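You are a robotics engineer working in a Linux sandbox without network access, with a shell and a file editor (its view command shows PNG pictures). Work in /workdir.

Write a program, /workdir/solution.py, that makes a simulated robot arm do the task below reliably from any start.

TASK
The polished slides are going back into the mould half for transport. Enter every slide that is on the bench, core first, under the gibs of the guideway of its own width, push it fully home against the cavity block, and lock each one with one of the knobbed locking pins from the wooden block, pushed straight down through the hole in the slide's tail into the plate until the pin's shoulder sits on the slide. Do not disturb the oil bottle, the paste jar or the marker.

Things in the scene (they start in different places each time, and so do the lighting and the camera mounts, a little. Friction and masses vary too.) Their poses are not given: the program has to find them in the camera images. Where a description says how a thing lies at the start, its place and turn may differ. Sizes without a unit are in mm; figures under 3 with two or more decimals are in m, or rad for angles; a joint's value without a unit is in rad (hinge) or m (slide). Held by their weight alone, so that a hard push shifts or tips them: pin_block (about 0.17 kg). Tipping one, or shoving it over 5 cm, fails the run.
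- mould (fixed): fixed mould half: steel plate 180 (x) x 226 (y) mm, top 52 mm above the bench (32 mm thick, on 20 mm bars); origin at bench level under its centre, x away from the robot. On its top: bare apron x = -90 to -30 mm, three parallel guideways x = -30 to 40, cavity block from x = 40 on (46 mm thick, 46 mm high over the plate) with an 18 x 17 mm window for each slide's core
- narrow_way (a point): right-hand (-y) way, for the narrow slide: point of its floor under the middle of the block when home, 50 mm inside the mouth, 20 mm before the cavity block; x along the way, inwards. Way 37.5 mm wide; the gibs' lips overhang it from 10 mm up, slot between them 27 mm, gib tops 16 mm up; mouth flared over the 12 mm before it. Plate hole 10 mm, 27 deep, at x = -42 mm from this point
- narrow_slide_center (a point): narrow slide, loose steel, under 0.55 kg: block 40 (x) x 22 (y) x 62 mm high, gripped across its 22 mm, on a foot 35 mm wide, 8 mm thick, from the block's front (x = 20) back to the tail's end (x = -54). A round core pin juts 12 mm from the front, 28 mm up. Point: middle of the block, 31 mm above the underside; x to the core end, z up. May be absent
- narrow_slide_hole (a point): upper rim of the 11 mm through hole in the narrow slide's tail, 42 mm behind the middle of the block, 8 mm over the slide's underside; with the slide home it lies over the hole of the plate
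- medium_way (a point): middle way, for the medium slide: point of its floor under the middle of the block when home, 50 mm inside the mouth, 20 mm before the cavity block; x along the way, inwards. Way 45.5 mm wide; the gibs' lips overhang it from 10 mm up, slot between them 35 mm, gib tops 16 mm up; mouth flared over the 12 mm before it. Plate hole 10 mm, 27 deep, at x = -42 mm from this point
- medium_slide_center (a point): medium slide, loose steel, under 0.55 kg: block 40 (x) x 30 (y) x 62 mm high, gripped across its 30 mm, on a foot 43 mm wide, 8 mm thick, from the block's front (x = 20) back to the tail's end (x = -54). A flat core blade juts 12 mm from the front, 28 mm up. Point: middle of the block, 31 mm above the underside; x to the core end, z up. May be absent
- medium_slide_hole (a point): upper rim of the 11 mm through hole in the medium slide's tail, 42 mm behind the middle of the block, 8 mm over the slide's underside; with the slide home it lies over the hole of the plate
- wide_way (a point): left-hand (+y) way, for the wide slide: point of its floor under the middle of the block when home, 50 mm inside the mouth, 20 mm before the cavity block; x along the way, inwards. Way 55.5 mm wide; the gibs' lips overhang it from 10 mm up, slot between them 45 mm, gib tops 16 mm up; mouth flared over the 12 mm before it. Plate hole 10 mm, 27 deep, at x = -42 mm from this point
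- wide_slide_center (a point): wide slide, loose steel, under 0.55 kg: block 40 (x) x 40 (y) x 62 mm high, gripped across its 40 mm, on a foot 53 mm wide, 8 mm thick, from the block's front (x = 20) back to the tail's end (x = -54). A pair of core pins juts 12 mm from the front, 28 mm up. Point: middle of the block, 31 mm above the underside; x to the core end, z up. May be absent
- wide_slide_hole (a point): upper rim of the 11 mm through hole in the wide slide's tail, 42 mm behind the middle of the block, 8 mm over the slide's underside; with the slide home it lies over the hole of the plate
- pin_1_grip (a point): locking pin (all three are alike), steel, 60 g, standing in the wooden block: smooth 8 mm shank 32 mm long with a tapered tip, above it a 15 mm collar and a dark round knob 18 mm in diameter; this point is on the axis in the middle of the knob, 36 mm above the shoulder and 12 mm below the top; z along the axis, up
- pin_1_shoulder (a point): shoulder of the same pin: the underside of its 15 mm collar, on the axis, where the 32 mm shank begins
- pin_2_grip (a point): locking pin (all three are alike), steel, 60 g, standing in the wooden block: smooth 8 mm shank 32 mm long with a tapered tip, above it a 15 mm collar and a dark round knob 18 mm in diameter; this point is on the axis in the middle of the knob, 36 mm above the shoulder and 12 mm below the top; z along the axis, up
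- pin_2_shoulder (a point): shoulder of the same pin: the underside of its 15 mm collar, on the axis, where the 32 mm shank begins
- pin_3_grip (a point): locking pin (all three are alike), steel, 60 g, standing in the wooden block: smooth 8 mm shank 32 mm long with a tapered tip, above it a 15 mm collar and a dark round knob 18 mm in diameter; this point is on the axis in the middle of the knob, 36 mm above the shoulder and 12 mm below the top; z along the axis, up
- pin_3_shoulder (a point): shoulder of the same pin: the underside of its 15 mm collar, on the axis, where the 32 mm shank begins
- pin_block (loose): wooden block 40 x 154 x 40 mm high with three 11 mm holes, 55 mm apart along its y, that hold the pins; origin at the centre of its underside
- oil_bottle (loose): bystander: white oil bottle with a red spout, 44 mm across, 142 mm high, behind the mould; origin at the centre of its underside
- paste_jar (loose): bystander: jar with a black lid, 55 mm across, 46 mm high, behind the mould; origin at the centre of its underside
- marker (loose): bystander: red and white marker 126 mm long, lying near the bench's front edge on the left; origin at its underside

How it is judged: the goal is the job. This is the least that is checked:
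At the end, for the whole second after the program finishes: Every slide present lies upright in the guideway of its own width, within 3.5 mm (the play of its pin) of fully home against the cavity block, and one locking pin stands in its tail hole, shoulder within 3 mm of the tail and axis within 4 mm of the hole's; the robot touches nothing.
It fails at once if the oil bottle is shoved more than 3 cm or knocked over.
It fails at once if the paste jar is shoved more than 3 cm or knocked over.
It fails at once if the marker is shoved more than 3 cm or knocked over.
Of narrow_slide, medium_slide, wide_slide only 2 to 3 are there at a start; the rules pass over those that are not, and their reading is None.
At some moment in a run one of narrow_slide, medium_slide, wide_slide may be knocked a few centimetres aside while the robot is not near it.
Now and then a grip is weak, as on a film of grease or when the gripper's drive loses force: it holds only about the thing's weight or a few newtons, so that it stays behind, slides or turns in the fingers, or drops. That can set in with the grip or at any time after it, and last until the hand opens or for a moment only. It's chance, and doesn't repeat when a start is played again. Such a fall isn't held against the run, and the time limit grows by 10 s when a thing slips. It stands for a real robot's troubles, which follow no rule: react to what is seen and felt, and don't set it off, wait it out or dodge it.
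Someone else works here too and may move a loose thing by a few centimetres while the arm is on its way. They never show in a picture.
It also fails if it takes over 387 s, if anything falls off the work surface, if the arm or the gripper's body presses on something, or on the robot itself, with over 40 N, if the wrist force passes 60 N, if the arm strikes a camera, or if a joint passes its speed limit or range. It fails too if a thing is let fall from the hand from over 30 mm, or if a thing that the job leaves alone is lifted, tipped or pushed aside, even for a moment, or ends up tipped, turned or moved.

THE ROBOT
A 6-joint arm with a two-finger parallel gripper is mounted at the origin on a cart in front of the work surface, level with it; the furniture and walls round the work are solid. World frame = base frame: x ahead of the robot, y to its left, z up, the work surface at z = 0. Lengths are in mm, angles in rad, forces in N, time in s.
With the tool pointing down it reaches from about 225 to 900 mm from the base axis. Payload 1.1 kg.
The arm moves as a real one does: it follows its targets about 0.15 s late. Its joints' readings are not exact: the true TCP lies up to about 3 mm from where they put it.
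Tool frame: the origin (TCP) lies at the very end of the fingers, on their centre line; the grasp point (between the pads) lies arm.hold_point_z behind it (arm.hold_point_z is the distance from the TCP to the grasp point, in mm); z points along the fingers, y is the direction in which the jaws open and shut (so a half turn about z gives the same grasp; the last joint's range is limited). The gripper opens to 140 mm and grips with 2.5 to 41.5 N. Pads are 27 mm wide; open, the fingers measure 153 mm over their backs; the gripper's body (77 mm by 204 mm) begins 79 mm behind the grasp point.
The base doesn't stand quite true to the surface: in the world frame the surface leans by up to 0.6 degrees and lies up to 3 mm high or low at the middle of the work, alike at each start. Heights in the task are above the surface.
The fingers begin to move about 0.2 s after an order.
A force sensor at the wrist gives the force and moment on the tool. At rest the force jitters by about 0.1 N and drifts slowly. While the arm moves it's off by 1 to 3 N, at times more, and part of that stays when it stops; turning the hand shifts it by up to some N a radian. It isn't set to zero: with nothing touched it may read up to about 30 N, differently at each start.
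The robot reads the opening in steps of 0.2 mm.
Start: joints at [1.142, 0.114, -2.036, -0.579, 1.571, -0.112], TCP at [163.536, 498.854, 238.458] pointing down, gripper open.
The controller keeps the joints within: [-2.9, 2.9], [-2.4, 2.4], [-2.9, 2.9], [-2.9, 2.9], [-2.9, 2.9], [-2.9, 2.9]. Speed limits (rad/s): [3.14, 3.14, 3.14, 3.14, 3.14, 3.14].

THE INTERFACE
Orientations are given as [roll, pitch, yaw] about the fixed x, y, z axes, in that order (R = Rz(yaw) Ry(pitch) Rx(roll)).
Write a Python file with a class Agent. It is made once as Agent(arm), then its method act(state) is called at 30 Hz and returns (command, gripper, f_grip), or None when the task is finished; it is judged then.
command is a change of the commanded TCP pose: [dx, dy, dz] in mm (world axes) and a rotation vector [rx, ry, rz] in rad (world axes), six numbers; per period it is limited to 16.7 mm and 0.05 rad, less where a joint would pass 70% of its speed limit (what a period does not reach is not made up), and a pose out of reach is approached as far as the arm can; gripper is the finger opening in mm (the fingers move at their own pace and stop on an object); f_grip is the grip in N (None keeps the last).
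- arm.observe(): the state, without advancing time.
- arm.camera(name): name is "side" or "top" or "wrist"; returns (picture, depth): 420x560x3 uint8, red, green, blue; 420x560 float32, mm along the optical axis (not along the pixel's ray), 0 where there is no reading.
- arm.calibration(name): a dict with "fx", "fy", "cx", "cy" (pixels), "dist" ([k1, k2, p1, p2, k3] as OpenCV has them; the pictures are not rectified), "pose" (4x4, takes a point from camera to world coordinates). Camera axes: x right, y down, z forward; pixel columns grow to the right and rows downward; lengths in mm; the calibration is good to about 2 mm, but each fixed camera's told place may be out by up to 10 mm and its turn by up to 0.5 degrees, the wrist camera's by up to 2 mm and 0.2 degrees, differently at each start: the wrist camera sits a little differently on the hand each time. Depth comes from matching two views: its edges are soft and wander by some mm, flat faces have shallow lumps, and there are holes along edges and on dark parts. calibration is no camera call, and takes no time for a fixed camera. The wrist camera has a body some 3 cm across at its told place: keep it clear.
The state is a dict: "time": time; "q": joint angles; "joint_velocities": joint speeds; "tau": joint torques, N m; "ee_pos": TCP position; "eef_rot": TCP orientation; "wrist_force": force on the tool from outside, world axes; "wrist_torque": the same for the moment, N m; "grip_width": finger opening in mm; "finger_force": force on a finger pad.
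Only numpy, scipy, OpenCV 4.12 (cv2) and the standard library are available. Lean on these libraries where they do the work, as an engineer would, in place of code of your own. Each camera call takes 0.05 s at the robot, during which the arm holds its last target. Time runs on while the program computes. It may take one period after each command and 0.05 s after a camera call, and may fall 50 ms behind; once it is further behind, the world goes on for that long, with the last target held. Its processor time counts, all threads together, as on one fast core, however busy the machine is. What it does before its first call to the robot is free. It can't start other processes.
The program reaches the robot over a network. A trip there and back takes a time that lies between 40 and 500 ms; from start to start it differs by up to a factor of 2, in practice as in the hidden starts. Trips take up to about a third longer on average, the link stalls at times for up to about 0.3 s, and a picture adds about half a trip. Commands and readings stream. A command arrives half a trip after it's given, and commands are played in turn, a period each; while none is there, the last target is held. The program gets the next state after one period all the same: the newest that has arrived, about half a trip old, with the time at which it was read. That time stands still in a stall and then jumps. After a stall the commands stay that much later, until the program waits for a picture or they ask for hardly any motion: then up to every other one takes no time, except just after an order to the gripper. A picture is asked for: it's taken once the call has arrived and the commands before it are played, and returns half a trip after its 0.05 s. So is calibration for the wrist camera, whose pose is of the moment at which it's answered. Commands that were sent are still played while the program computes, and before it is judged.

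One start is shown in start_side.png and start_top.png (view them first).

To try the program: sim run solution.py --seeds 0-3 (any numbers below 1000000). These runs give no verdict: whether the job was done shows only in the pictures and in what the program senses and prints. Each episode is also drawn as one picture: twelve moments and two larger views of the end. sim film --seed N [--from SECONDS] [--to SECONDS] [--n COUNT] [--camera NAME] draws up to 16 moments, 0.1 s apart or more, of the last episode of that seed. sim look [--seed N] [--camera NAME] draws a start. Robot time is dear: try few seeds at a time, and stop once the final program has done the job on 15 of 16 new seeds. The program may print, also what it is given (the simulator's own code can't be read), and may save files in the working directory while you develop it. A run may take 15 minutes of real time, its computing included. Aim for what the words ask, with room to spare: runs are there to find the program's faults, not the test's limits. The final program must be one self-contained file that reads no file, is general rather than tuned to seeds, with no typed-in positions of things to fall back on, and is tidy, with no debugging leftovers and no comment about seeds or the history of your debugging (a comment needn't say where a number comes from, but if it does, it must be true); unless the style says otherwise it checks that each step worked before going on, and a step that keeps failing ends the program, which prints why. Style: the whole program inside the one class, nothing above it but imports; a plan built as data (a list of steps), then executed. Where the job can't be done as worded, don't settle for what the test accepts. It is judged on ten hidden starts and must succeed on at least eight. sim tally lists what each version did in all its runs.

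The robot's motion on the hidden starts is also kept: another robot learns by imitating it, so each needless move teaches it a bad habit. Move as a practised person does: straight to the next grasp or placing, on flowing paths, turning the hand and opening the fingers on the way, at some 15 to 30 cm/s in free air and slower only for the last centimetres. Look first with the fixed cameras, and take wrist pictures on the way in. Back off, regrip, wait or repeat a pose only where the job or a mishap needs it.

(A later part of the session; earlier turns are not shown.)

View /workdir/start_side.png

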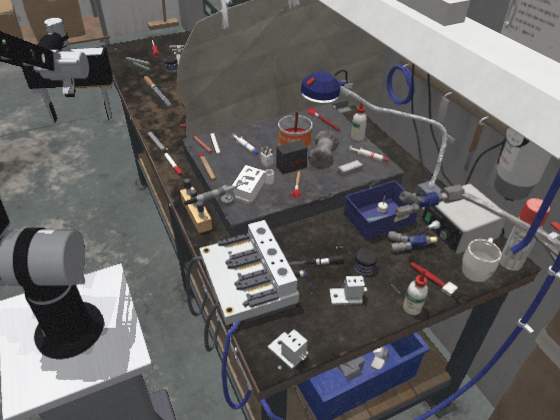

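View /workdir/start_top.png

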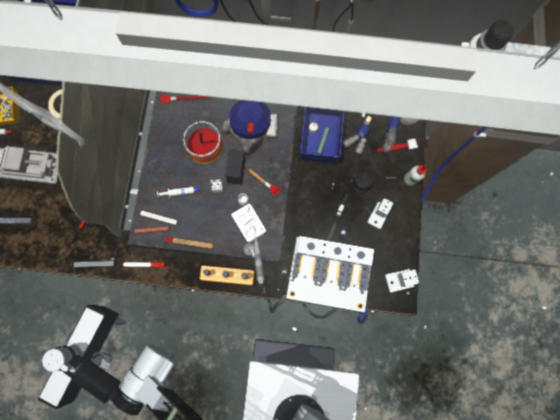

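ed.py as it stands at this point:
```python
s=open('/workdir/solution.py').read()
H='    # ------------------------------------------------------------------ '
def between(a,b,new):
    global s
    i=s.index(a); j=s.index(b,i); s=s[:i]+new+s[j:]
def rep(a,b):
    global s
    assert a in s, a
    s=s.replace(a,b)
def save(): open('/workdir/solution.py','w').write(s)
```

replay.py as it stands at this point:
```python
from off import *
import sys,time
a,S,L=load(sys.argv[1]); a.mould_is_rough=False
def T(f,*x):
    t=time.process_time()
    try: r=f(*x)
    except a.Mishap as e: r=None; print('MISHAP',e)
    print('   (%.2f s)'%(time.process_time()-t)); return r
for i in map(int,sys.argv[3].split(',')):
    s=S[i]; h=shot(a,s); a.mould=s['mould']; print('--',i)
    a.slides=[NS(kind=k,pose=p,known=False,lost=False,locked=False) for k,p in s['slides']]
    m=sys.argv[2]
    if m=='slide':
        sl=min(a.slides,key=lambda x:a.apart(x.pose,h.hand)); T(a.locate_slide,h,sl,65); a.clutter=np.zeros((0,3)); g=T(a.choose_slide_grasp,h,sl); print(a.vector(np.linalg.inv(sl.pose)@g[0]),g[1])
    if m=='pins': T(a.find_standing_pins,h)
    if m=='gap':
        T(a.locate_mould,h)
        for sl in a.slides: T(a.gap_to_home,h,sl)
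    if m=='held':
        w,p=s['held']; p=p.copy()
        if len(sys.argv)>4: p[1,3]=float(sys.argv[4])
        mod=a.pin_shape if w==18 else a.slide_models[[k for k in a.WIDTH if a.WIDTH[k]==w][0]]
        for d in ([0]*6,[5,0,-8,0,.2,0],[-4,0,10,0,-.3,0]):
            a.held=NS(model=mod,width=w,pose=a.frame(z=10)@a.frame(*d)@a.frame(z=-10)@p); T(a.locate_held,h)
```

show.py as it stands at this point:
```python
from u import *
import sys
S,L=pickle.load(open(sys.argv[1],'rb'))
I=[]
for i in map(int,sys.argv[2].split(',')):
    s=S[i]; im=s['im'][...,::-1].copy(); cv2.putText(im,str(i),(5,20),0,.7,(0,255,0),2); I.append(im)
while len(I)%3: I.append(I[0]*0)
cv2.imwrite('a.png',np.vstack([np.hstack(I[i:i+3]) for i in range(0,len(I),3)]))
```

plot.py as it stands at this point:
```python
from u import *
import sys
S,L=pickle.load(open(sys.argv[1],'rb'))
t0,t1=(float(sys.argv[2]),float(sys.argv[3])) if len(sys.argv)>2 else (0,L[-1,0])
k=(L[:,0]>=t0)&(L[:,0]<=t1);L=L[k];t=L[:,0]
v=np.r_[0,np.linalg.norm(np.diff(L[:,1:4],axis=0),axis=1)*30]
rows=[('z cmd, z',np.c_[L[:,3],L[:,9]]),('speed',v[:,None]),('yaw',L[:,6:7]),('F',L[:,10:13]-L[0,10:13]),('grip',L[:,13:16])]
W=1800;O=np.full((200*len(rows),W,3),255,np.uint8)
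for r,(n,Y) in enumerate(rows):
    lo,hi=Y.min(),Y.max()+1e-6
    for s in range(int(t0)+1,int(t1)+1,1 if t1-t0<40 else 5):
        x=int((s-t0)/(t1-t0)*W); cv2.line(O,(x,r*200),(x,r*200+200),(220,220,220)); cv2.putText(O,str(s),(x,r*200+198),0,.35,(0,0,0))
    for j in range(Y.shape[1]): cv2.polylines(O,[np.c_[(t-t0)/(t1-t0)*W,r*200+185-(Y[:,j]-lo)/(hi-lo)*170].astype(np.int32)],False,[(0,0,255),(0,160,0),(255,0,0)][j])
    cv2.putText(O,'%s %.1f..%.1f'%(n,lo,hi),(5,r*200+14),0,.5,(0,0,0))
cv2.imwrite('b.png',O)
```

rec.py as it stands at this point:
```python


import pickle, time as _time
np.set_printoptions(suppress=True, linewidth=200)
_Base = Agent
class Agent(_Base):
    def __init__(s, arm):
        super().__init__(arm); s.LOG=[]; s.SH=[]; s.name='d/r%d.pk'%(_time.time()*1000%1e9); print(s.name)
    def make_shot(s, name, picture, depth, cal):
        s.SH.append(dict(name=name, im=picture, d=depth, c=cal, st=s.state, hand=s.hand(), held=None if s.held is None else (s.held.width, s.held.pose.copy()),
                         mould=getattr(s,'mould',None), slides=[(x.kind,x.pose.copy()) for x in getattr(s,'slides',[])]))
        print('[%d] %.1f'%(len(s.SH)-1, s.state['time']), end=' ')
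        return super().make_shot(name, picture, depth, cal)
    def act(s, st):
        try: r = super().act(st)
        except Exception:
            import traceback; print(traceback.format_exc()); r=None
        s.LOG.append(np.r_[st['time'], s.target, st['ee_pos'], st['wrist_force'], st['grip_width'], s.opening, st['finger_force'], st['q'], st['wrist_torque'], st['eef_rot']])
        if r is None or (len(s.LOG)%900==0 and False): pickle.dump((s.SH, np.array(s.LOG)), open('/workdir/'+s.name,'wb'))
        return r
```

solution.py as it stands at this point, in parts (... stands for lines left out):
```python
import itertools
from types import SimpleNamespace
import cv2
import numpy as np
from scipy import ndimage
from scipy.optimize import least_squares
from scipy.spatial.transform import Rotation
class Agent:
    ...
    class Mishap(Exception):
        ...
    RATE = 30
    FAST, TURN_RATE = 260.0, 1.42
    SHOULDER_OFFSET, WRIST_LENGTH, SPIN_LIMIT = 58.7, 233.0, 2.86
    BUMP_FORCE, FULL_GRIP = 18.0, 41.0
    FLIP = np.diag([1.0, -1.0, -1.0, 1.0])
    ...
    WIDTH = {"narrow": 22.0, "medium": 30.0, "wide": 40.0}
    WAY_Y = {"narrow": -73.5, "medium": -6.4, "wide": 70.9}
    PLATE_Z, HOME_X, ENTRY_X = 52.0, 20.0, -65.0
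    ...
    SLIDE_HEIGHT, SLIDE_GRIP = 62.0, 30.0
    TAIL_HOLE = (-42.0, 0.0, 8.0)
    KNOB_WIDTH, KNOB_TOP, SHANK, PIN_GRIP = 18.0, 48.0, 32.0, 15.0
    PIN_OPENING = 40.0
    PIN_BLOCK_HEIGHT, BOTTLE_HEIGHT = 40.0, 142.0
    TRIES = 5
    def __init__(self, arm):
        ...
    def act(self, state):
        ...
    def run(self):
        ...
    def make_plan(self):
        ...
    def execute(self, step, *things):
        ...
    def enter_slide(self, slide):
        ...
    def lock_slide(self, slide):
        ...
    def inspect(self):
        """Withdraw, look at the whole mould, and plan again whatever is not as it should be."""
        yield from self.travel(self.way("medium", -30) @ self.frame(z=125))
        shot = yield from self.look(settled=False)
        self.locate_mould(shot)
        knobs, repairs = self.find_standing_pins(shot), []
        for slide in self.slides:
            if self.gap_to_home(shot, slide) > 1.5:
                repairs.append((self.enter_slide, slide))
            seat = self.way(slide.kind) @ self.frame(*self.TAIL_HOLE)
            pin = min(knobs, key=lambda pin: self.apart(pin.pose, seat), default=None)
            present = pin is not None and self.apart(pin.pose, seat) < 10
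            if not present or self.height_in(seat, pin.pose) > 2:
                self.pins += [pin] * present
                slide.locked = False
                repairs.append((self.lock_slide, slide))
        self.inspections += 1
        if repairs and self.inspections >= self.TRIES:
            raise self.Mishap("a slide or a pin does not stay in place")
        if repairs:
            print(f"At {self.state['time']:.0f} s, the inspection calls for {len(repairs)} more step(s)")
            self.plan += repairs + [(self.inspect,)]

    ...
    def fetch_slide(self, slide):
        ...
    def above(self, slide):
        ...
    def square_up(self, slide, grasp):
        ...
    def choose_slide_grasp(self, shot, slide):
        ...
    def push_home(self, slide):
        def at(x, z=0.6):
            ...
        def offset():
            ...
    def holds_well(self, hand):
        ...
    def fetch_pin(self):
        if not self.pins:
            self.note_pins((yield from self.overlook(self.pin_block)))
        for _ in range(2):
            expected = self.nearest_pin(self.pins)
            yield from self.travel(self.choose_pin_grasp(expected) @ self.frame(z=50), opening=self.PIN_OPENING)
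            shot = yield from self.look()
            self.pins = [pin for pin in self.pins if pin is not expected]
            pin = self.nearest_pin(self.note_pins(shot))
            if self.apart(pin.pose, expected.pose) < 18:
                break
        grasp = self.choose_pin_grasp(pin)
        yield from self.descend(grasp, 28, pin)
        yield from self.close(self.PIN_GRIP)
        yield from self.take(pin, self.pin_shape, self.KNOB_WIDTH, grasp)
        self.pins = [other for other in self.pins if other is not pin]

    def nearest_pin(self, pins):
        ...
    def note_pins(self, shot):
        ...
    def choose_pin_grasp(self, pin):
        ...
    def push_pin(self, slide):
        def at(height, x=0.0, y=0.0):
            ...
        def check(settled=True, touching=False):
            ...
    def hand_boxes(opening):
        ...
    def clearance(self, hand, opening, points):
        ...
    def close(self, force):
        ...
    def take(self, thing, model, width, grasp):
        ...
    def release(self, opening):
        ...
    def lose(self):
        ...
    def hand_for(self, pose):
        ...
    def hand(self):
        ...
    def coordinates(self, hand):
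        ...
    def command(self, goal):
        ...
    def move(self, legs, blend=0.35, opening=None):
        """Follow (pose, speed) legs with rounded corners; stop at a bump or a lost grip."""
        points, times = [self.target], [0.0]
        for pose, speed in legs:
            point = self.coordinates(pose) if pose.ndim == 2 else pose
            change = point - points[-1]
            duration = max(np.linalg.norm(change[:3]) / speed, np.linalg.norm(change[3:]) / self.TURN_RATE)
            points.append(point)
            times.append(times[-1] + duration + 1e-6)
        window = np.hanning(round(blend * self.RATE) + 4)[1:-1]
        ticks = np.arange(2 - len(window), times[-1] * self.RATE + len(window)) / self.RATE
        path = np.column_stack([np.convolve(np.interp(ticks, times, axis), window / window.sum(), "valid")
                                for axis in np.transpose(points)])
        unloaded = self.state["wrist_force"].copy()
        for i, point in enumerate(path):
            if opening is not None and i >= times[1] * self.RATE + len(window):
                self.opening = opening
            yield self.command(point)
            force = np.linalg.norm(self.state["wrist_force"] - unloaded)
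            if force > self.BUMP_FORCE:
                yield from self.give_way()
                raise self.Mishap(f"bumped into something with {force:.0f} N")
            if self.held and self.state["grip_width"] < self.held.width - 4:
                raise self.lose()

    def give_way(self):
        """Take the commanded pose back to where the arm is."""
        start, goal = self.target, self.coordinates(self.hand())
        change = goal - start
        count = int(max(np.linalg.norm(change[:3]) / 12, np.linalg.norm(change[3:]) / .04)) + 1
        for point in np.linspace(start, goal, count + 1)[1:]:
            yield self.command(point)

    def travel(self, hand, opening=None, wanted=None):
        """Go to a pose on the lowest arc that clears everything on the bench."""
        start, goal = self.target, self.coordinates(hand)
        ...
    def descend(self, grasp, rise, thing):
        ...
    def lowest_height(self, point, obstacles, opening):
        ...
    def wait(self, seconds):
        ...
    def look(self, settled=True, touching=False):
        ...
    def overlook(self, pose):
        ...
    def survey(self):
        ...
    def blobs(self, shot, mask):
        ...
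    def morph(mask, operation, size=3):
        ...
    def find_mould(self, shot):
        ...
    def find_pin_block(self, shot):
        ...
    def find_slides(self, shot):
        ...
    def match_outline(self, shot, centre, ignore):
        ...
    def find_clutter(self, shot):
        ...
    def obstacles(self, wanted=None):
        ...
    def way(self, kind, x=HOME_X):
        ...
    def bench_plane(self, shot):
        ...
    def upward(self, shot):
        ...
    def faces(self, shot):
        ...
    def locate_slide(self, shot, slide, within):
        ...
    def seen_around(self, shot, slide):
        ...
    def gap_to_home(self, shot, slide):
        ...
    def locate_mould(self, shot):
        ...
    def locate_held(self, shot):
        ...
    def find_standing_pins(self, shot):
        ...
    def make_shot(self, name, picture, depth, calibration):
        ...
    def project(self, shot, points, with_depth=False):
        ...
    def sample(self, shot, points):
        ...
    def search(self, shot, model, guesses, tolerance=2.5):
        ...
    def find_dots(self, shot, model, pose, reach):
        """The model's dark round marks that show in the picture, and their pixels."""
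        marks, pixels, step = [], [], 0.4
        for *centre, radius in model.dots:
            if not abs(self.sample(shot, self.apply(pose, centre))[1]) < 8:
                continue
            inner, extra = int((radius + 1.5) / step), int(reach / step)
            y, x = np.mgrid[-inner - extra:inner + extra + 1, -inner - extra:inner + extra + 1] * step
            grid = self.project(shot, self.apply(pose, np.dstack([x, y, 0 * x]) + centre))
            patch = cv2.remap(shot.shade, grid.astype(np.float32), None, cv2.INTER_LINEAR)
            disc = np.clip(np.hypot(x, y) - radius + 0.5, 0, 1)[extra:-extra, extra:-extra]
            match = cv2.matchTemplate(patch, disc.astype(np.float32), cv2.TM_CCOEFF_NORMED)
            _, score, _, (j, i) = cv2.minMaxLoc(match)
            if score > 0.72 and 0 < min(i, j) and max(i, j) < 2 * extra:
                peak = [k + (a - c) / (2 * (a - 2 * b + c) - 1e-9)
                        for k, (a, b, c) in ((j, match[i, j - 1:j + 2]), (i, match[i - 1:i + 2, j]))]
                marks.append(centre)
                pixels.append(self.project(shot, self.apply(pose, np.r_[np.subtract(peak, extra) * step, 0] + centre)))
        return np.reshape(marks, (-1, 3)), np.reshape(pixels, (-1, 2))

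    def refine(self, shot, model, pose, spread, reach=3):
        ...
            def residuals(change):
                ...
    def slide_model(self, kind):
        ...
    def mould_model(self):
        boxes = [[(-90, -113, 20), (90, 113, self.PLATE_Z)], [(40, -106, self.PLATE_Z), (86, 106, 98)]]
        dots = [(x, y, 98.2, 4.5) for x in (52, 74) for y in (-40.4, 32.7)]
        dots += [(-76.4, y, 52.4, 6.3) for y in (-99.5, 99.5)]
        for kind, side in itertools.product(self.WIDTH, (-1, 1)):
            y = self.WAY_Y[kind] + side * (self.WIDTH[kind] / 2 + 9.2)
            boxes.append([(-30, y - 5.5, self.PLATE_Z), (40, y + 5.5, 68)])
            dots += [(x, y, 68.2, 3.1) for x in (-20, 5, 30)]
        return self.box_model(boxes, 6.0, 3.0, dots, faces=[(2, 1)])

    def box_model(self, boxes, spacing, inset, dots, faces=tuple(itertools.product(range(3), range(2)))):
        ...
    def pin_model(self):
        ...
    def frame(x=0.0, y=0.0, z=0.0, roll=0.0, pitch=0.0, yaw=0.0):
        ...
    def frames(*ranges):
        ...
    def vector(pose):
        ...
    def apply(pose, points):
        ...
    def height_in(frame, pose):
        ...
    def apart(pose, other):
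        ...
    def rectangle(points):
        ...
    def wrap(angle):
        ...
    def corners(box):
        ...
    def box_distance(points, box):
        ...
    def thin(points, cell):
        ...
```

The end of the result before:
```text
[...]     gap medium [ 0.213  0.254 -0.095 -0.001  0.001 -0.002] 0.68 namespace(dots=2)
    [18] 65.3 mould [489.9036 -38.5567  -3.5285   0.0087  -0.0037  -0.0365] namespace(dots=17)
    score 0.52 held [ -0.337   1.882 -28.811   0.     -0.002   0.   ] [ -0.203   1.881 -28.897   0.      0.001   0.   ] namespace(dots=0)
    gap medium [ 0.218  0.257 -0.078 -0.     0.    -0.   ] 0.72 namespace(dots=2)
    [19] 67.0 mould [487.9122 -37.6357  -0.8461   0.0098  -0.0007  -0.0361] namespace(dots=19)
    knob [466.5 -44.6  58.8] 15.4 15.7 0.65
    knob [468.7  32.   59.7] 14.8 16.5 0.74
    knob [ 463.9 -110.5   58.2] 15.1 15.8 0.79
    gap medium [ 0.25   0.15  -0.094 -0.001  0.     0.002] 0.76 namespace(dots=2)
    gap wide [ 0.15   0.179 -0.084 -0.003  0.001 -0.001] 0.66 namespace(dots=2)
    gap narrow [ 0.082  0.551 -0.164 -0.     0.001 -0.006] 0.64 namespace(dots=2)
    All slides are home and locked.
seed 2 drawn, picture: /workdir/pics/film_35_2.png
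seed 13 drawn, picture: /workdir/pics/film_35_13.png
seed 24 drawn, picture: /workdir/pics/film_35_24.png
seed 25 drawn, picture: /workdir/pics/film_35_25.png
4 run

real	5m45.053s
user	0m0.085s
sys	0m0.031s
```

```bash
cd /workdir; python3 - <<'E'
from ed import *
rep('''        self.pins = [other for other in self.pins if other is not pin]
''','''        self.held.pose[:3, :3] = np.eye(3)  # The pin is round: its turn at the grasp does not matter.
        self.pins = [other for other in self.pins if other is not pin]
''')
between('    def give_way','        change = goal - start','''    def give_way(self):
        """Take the commanded pose back to a little short of where the arm is."""
        start, goal = self.target, self.coordinates(self.hand())
        ahead = start[:3] - goal[:3]
        goal[:3] -= 2 * ahead / max(np.linalg.norm(ahead), 2)
''')
rep('''            yield self.command(point)

    def travel''','''            yield self.command(point)
        yield from self.wait(0.8)

    def travel''')
rep('''        marks, pixels, step = [], [], 0.4
''','''        marks, pixels = [], []
''')
rep('''            if not abs(self.sample(shot, self.apply(pose, centre))[1]) < 8:
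                continue
''','''            (row, _), behind = self.sample(shot, self.apply(pose, centre))
            if row == 0 or abs(behind) > 8:
                continue
            step = max(0.4, radius / 16)
''')
rep('''        dots += [(-76.4''','''        dots += [(63.1, y, 97.8, 12) for y in self.WAY_Y.values()]
        dots += [(-76.4''')
rep("self.frame(z=125))\n        shot = yield from self.look(settled=False)","self.frame(z=125))\n        shot = yield from self.look()")
save()
E
python3 replay.py d/r219044104.pk gap 3,6,9,12 | grep -v '^   ('; python3 replay.py d/r219044681.pk gap 7| grep -v '^   (';python3 replay.py d/r219044984.pk gap 10| grep -v '^   ('; python3 replay.py d/r219044104.pk held 2,8| grep -v '^   ('; python3 show.py d/r219044104.pk 1,2,8,9,10,12; python3 plot.py d/r219044104.pk 0 24
```

View /workdir/a.png

View /workdir/b.png

```text
-- 10
mould [524.15  -8.16  -1.83   0.01  -0.    -0.07] namespace(dots=3)
gap narrow [ 0.47 -0.35 -0.08 -0.    0.    0.01] 0.54 namespace(dots=2)
gap medium [ 0.32 -0.43 -0.25  0.   -0.    0.  ] 0.58 namespace(dots=2)
gap wide [-25.5   -1.5   -0.38   0.    -0.    -0.  ] 0.07 namespace(dots=0)
MISHAP the slide is not in its way
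Traceback (most recent call last):
  File "/workdir/replay.py", line 3, in <module>
    a,S,L=load(sys.argv[1]); a.mould_is_rough=False
          ~~~~^^^^^^^^^^^^^
  File "/workdir/off.py", line 6, in load
    S,L=pickle.load(open(f,'rb')); a=Agent(None); return a,S,L
                    ~~~~^^^^^^^^
FileNotFoundError: [Errno 2] No such file or directory: 'd/r219044104.pk'
Traceback (most recent call last):
  File "/workdir/replay.py", line 3, in <module>
    a,S,L=load(sys.argv[1]); a.mould_is_rough=False
          ~~~~^^^^^^^^^^^^^
  File "/workdir/off.py", line 6, in load
    S,L=pickle.load(open(f,'rb')); a=Agent(None); return a,S,L
                    ~~~~^^^^^^^^
FileNotFoundError: [Errno 2] No such file or directory: 'd/r219044681.pk'
Traceback (most recent call last):
  File "/workdir/replay.py", line 3, in <module>
    a,S,L=load(sys.argv[1]); a.mould_is_rough=False
          ~~~~^^^^^^^^^^^^^
  File "/workdir/off.py", line 6, in load
    S,L=pickle.load(open(f,'rb')); a=Agent(None); return a,S,L
                    ~~~~^^^^^^^^
FileNotFoundError: [Errno 2] No such file or directory: 'd/r219044104.pk'
Traceback (most recent call last):
  File "/workdir/show.py", line 3, in <module>
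    S,L=pickle.load(open(sys.argv[1],'rb'))
                    ~~~~^^^^^^^^^^^^^^^^^^
FileNotFoundError: [Errno 2] No such file or directory: 'd/r219044104.pk'
Traceback (most recent call last):
  File "/workdir/plot.py", line 3, in <module>
    S,L=pickle.load(open(sys.argv[1],'rb'))
                    ~~~~^^^^^^^^^^^^^^^^^^
FileNotFoundError: [Errno 2] No such file or directory: 'd/r219044104.pk'
```

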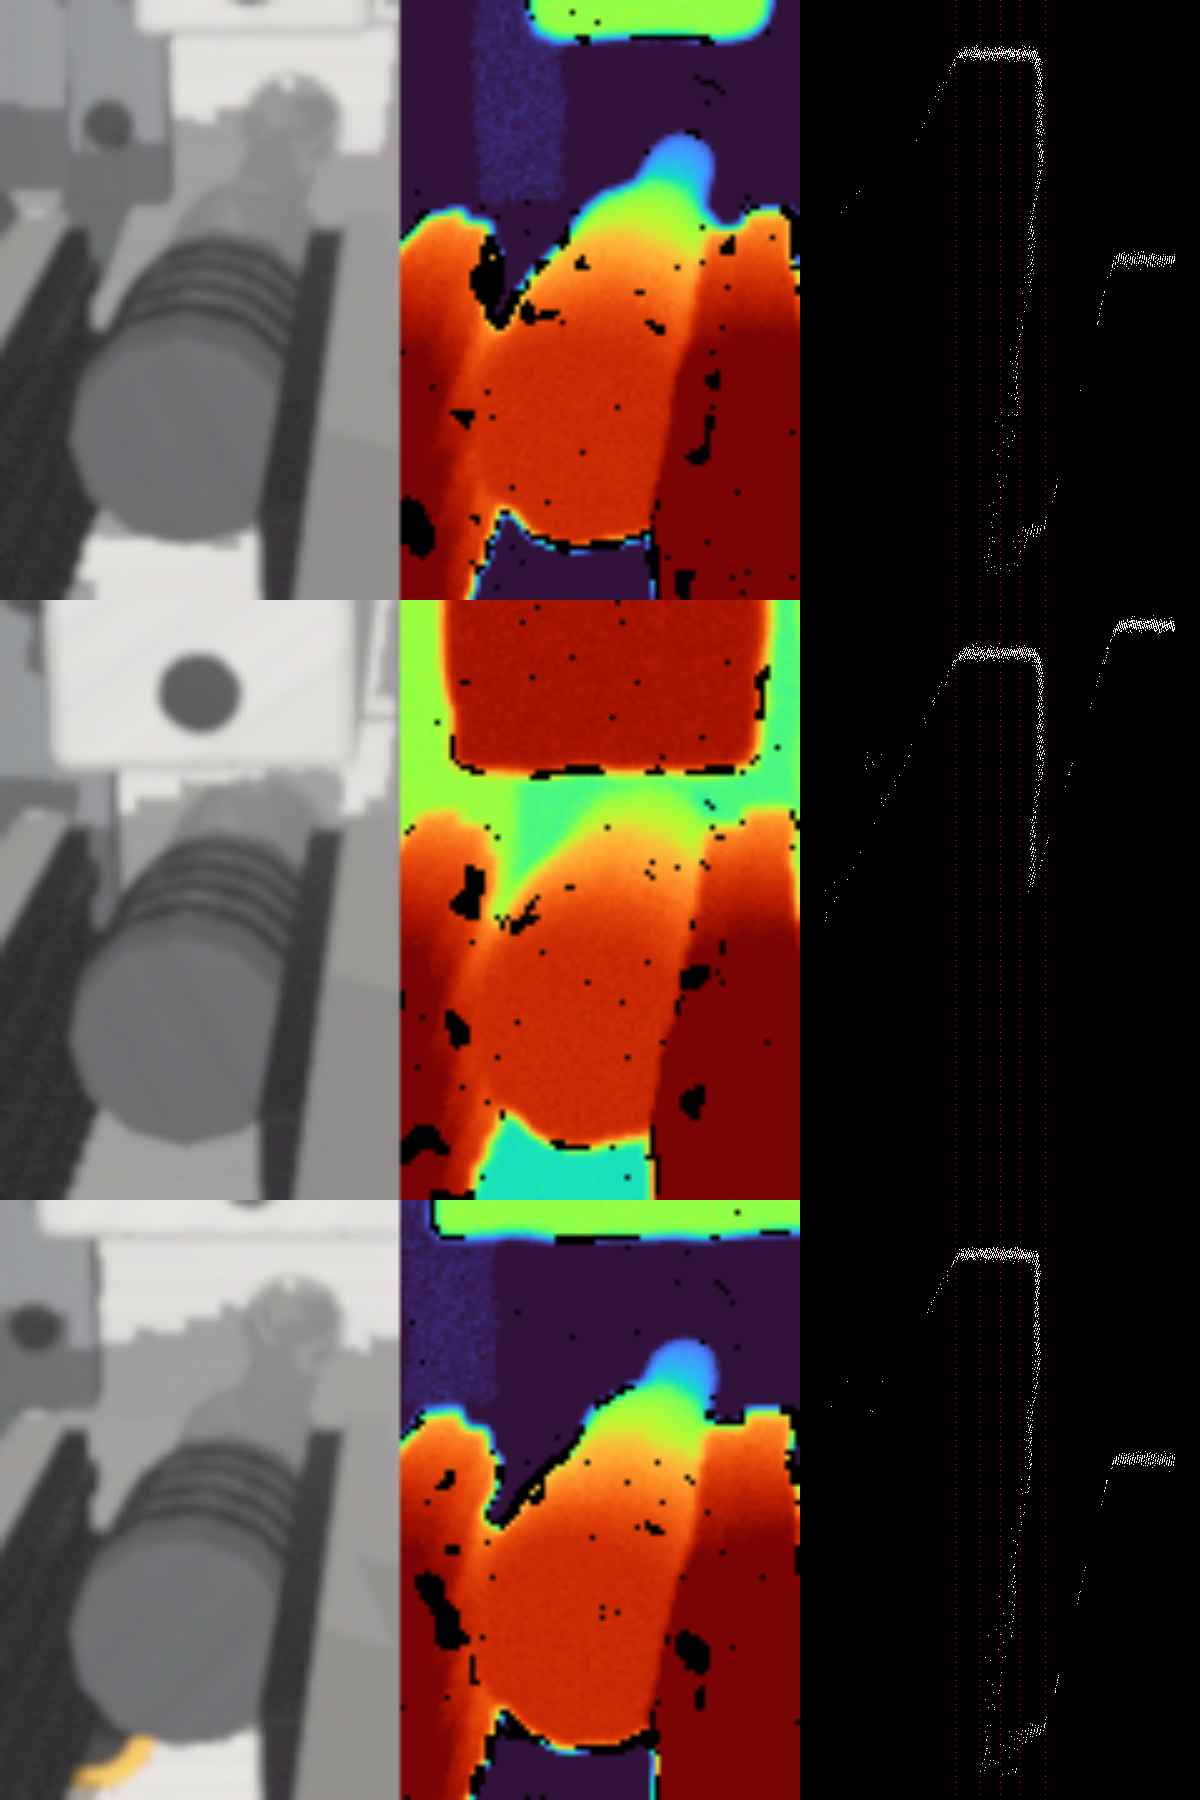

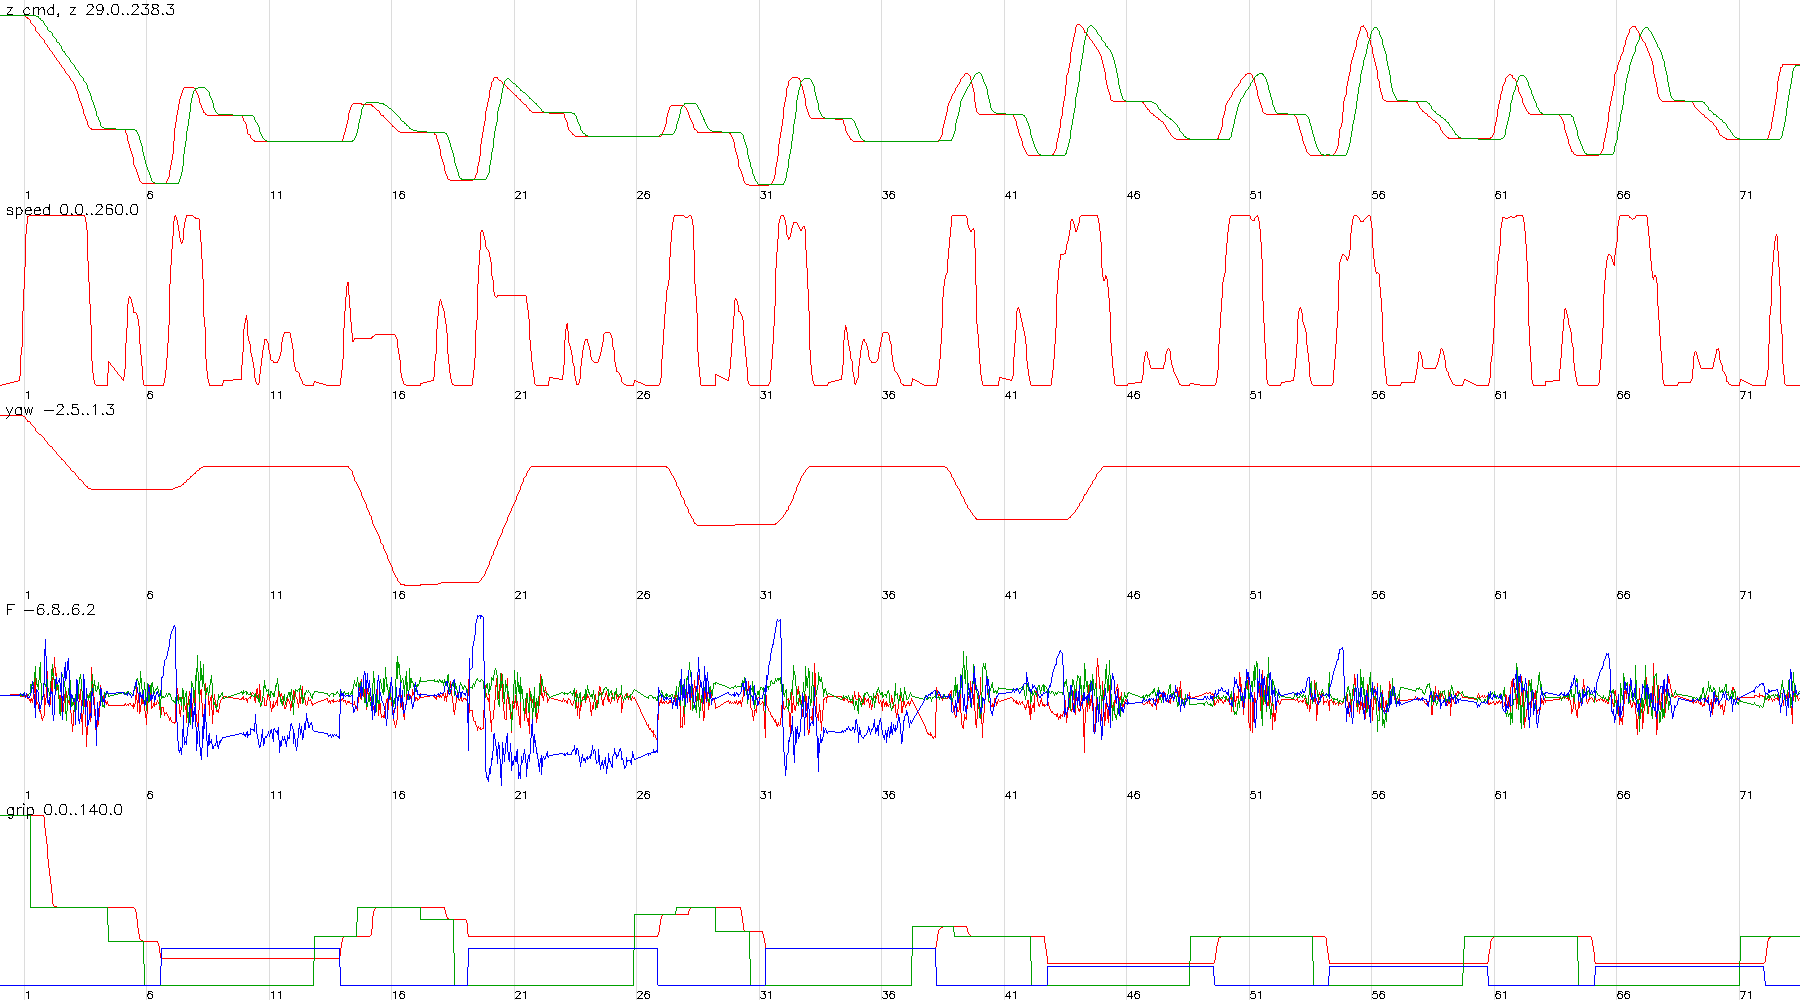

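```bash
cd /workdir; python3 - <<'E'
s=open('rec.py').read()
s=s.replace("        print('[%d]","        s.dump(('S',s.SH[-1])); s.SH[-1]=None\n        print('[%d]")
s=s.replace("        if r is None or (len(s.LOG)%900==0 and False): pickle.dump((s.SH, np.array(s.LOG)), open('/workdir/'+s.name,'wb'))","        if r is None or len(s.LOG)>=10: s.dump(('L',s.LOG)); s.LOG=[]")
s=s.replace("    def act(s","    def dump(s,x):\n        with open('/workdir/'+s.name,'ab') as f: pickle.dump(x,f)\n    def act(s").replace('d/r%d','d/s%d')
open('rec.py','w').write(s)
open('u.py','a').write('''
def rd(f):
    if '/r' in f: return pickle.load(open(f,'rb'))
    S=[];L=[];h=open(f,'rb')
    try:
        while 1:
            k,x=pickle.load(h)
            if k=='S': S.append(x)
            else: L+=x
    except Exception: pass
    return S,np.array(L)
''')
E
sed -i "s/pickle.load(open(sys.argv\[1\],'rb'))/rd(sys.argv[1])/" show.py plot.py; sed -i "s/pickle.load(open(f,'rb'))/rd(f)/" off.py
python3 show.py d/r219044984.pk 1,6,10,9,18,20; python3 plot.py d/r219044984.pk 0 24; ls -la a.png b.png
```

View /workdir/a.png

View /workdir/b.png

```text
-rw-r--r-- 1 agent agent 1619346 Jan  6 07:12 a.png
-rw-r--r-- 1 agent agent  136941 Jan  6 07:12 b.png
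```

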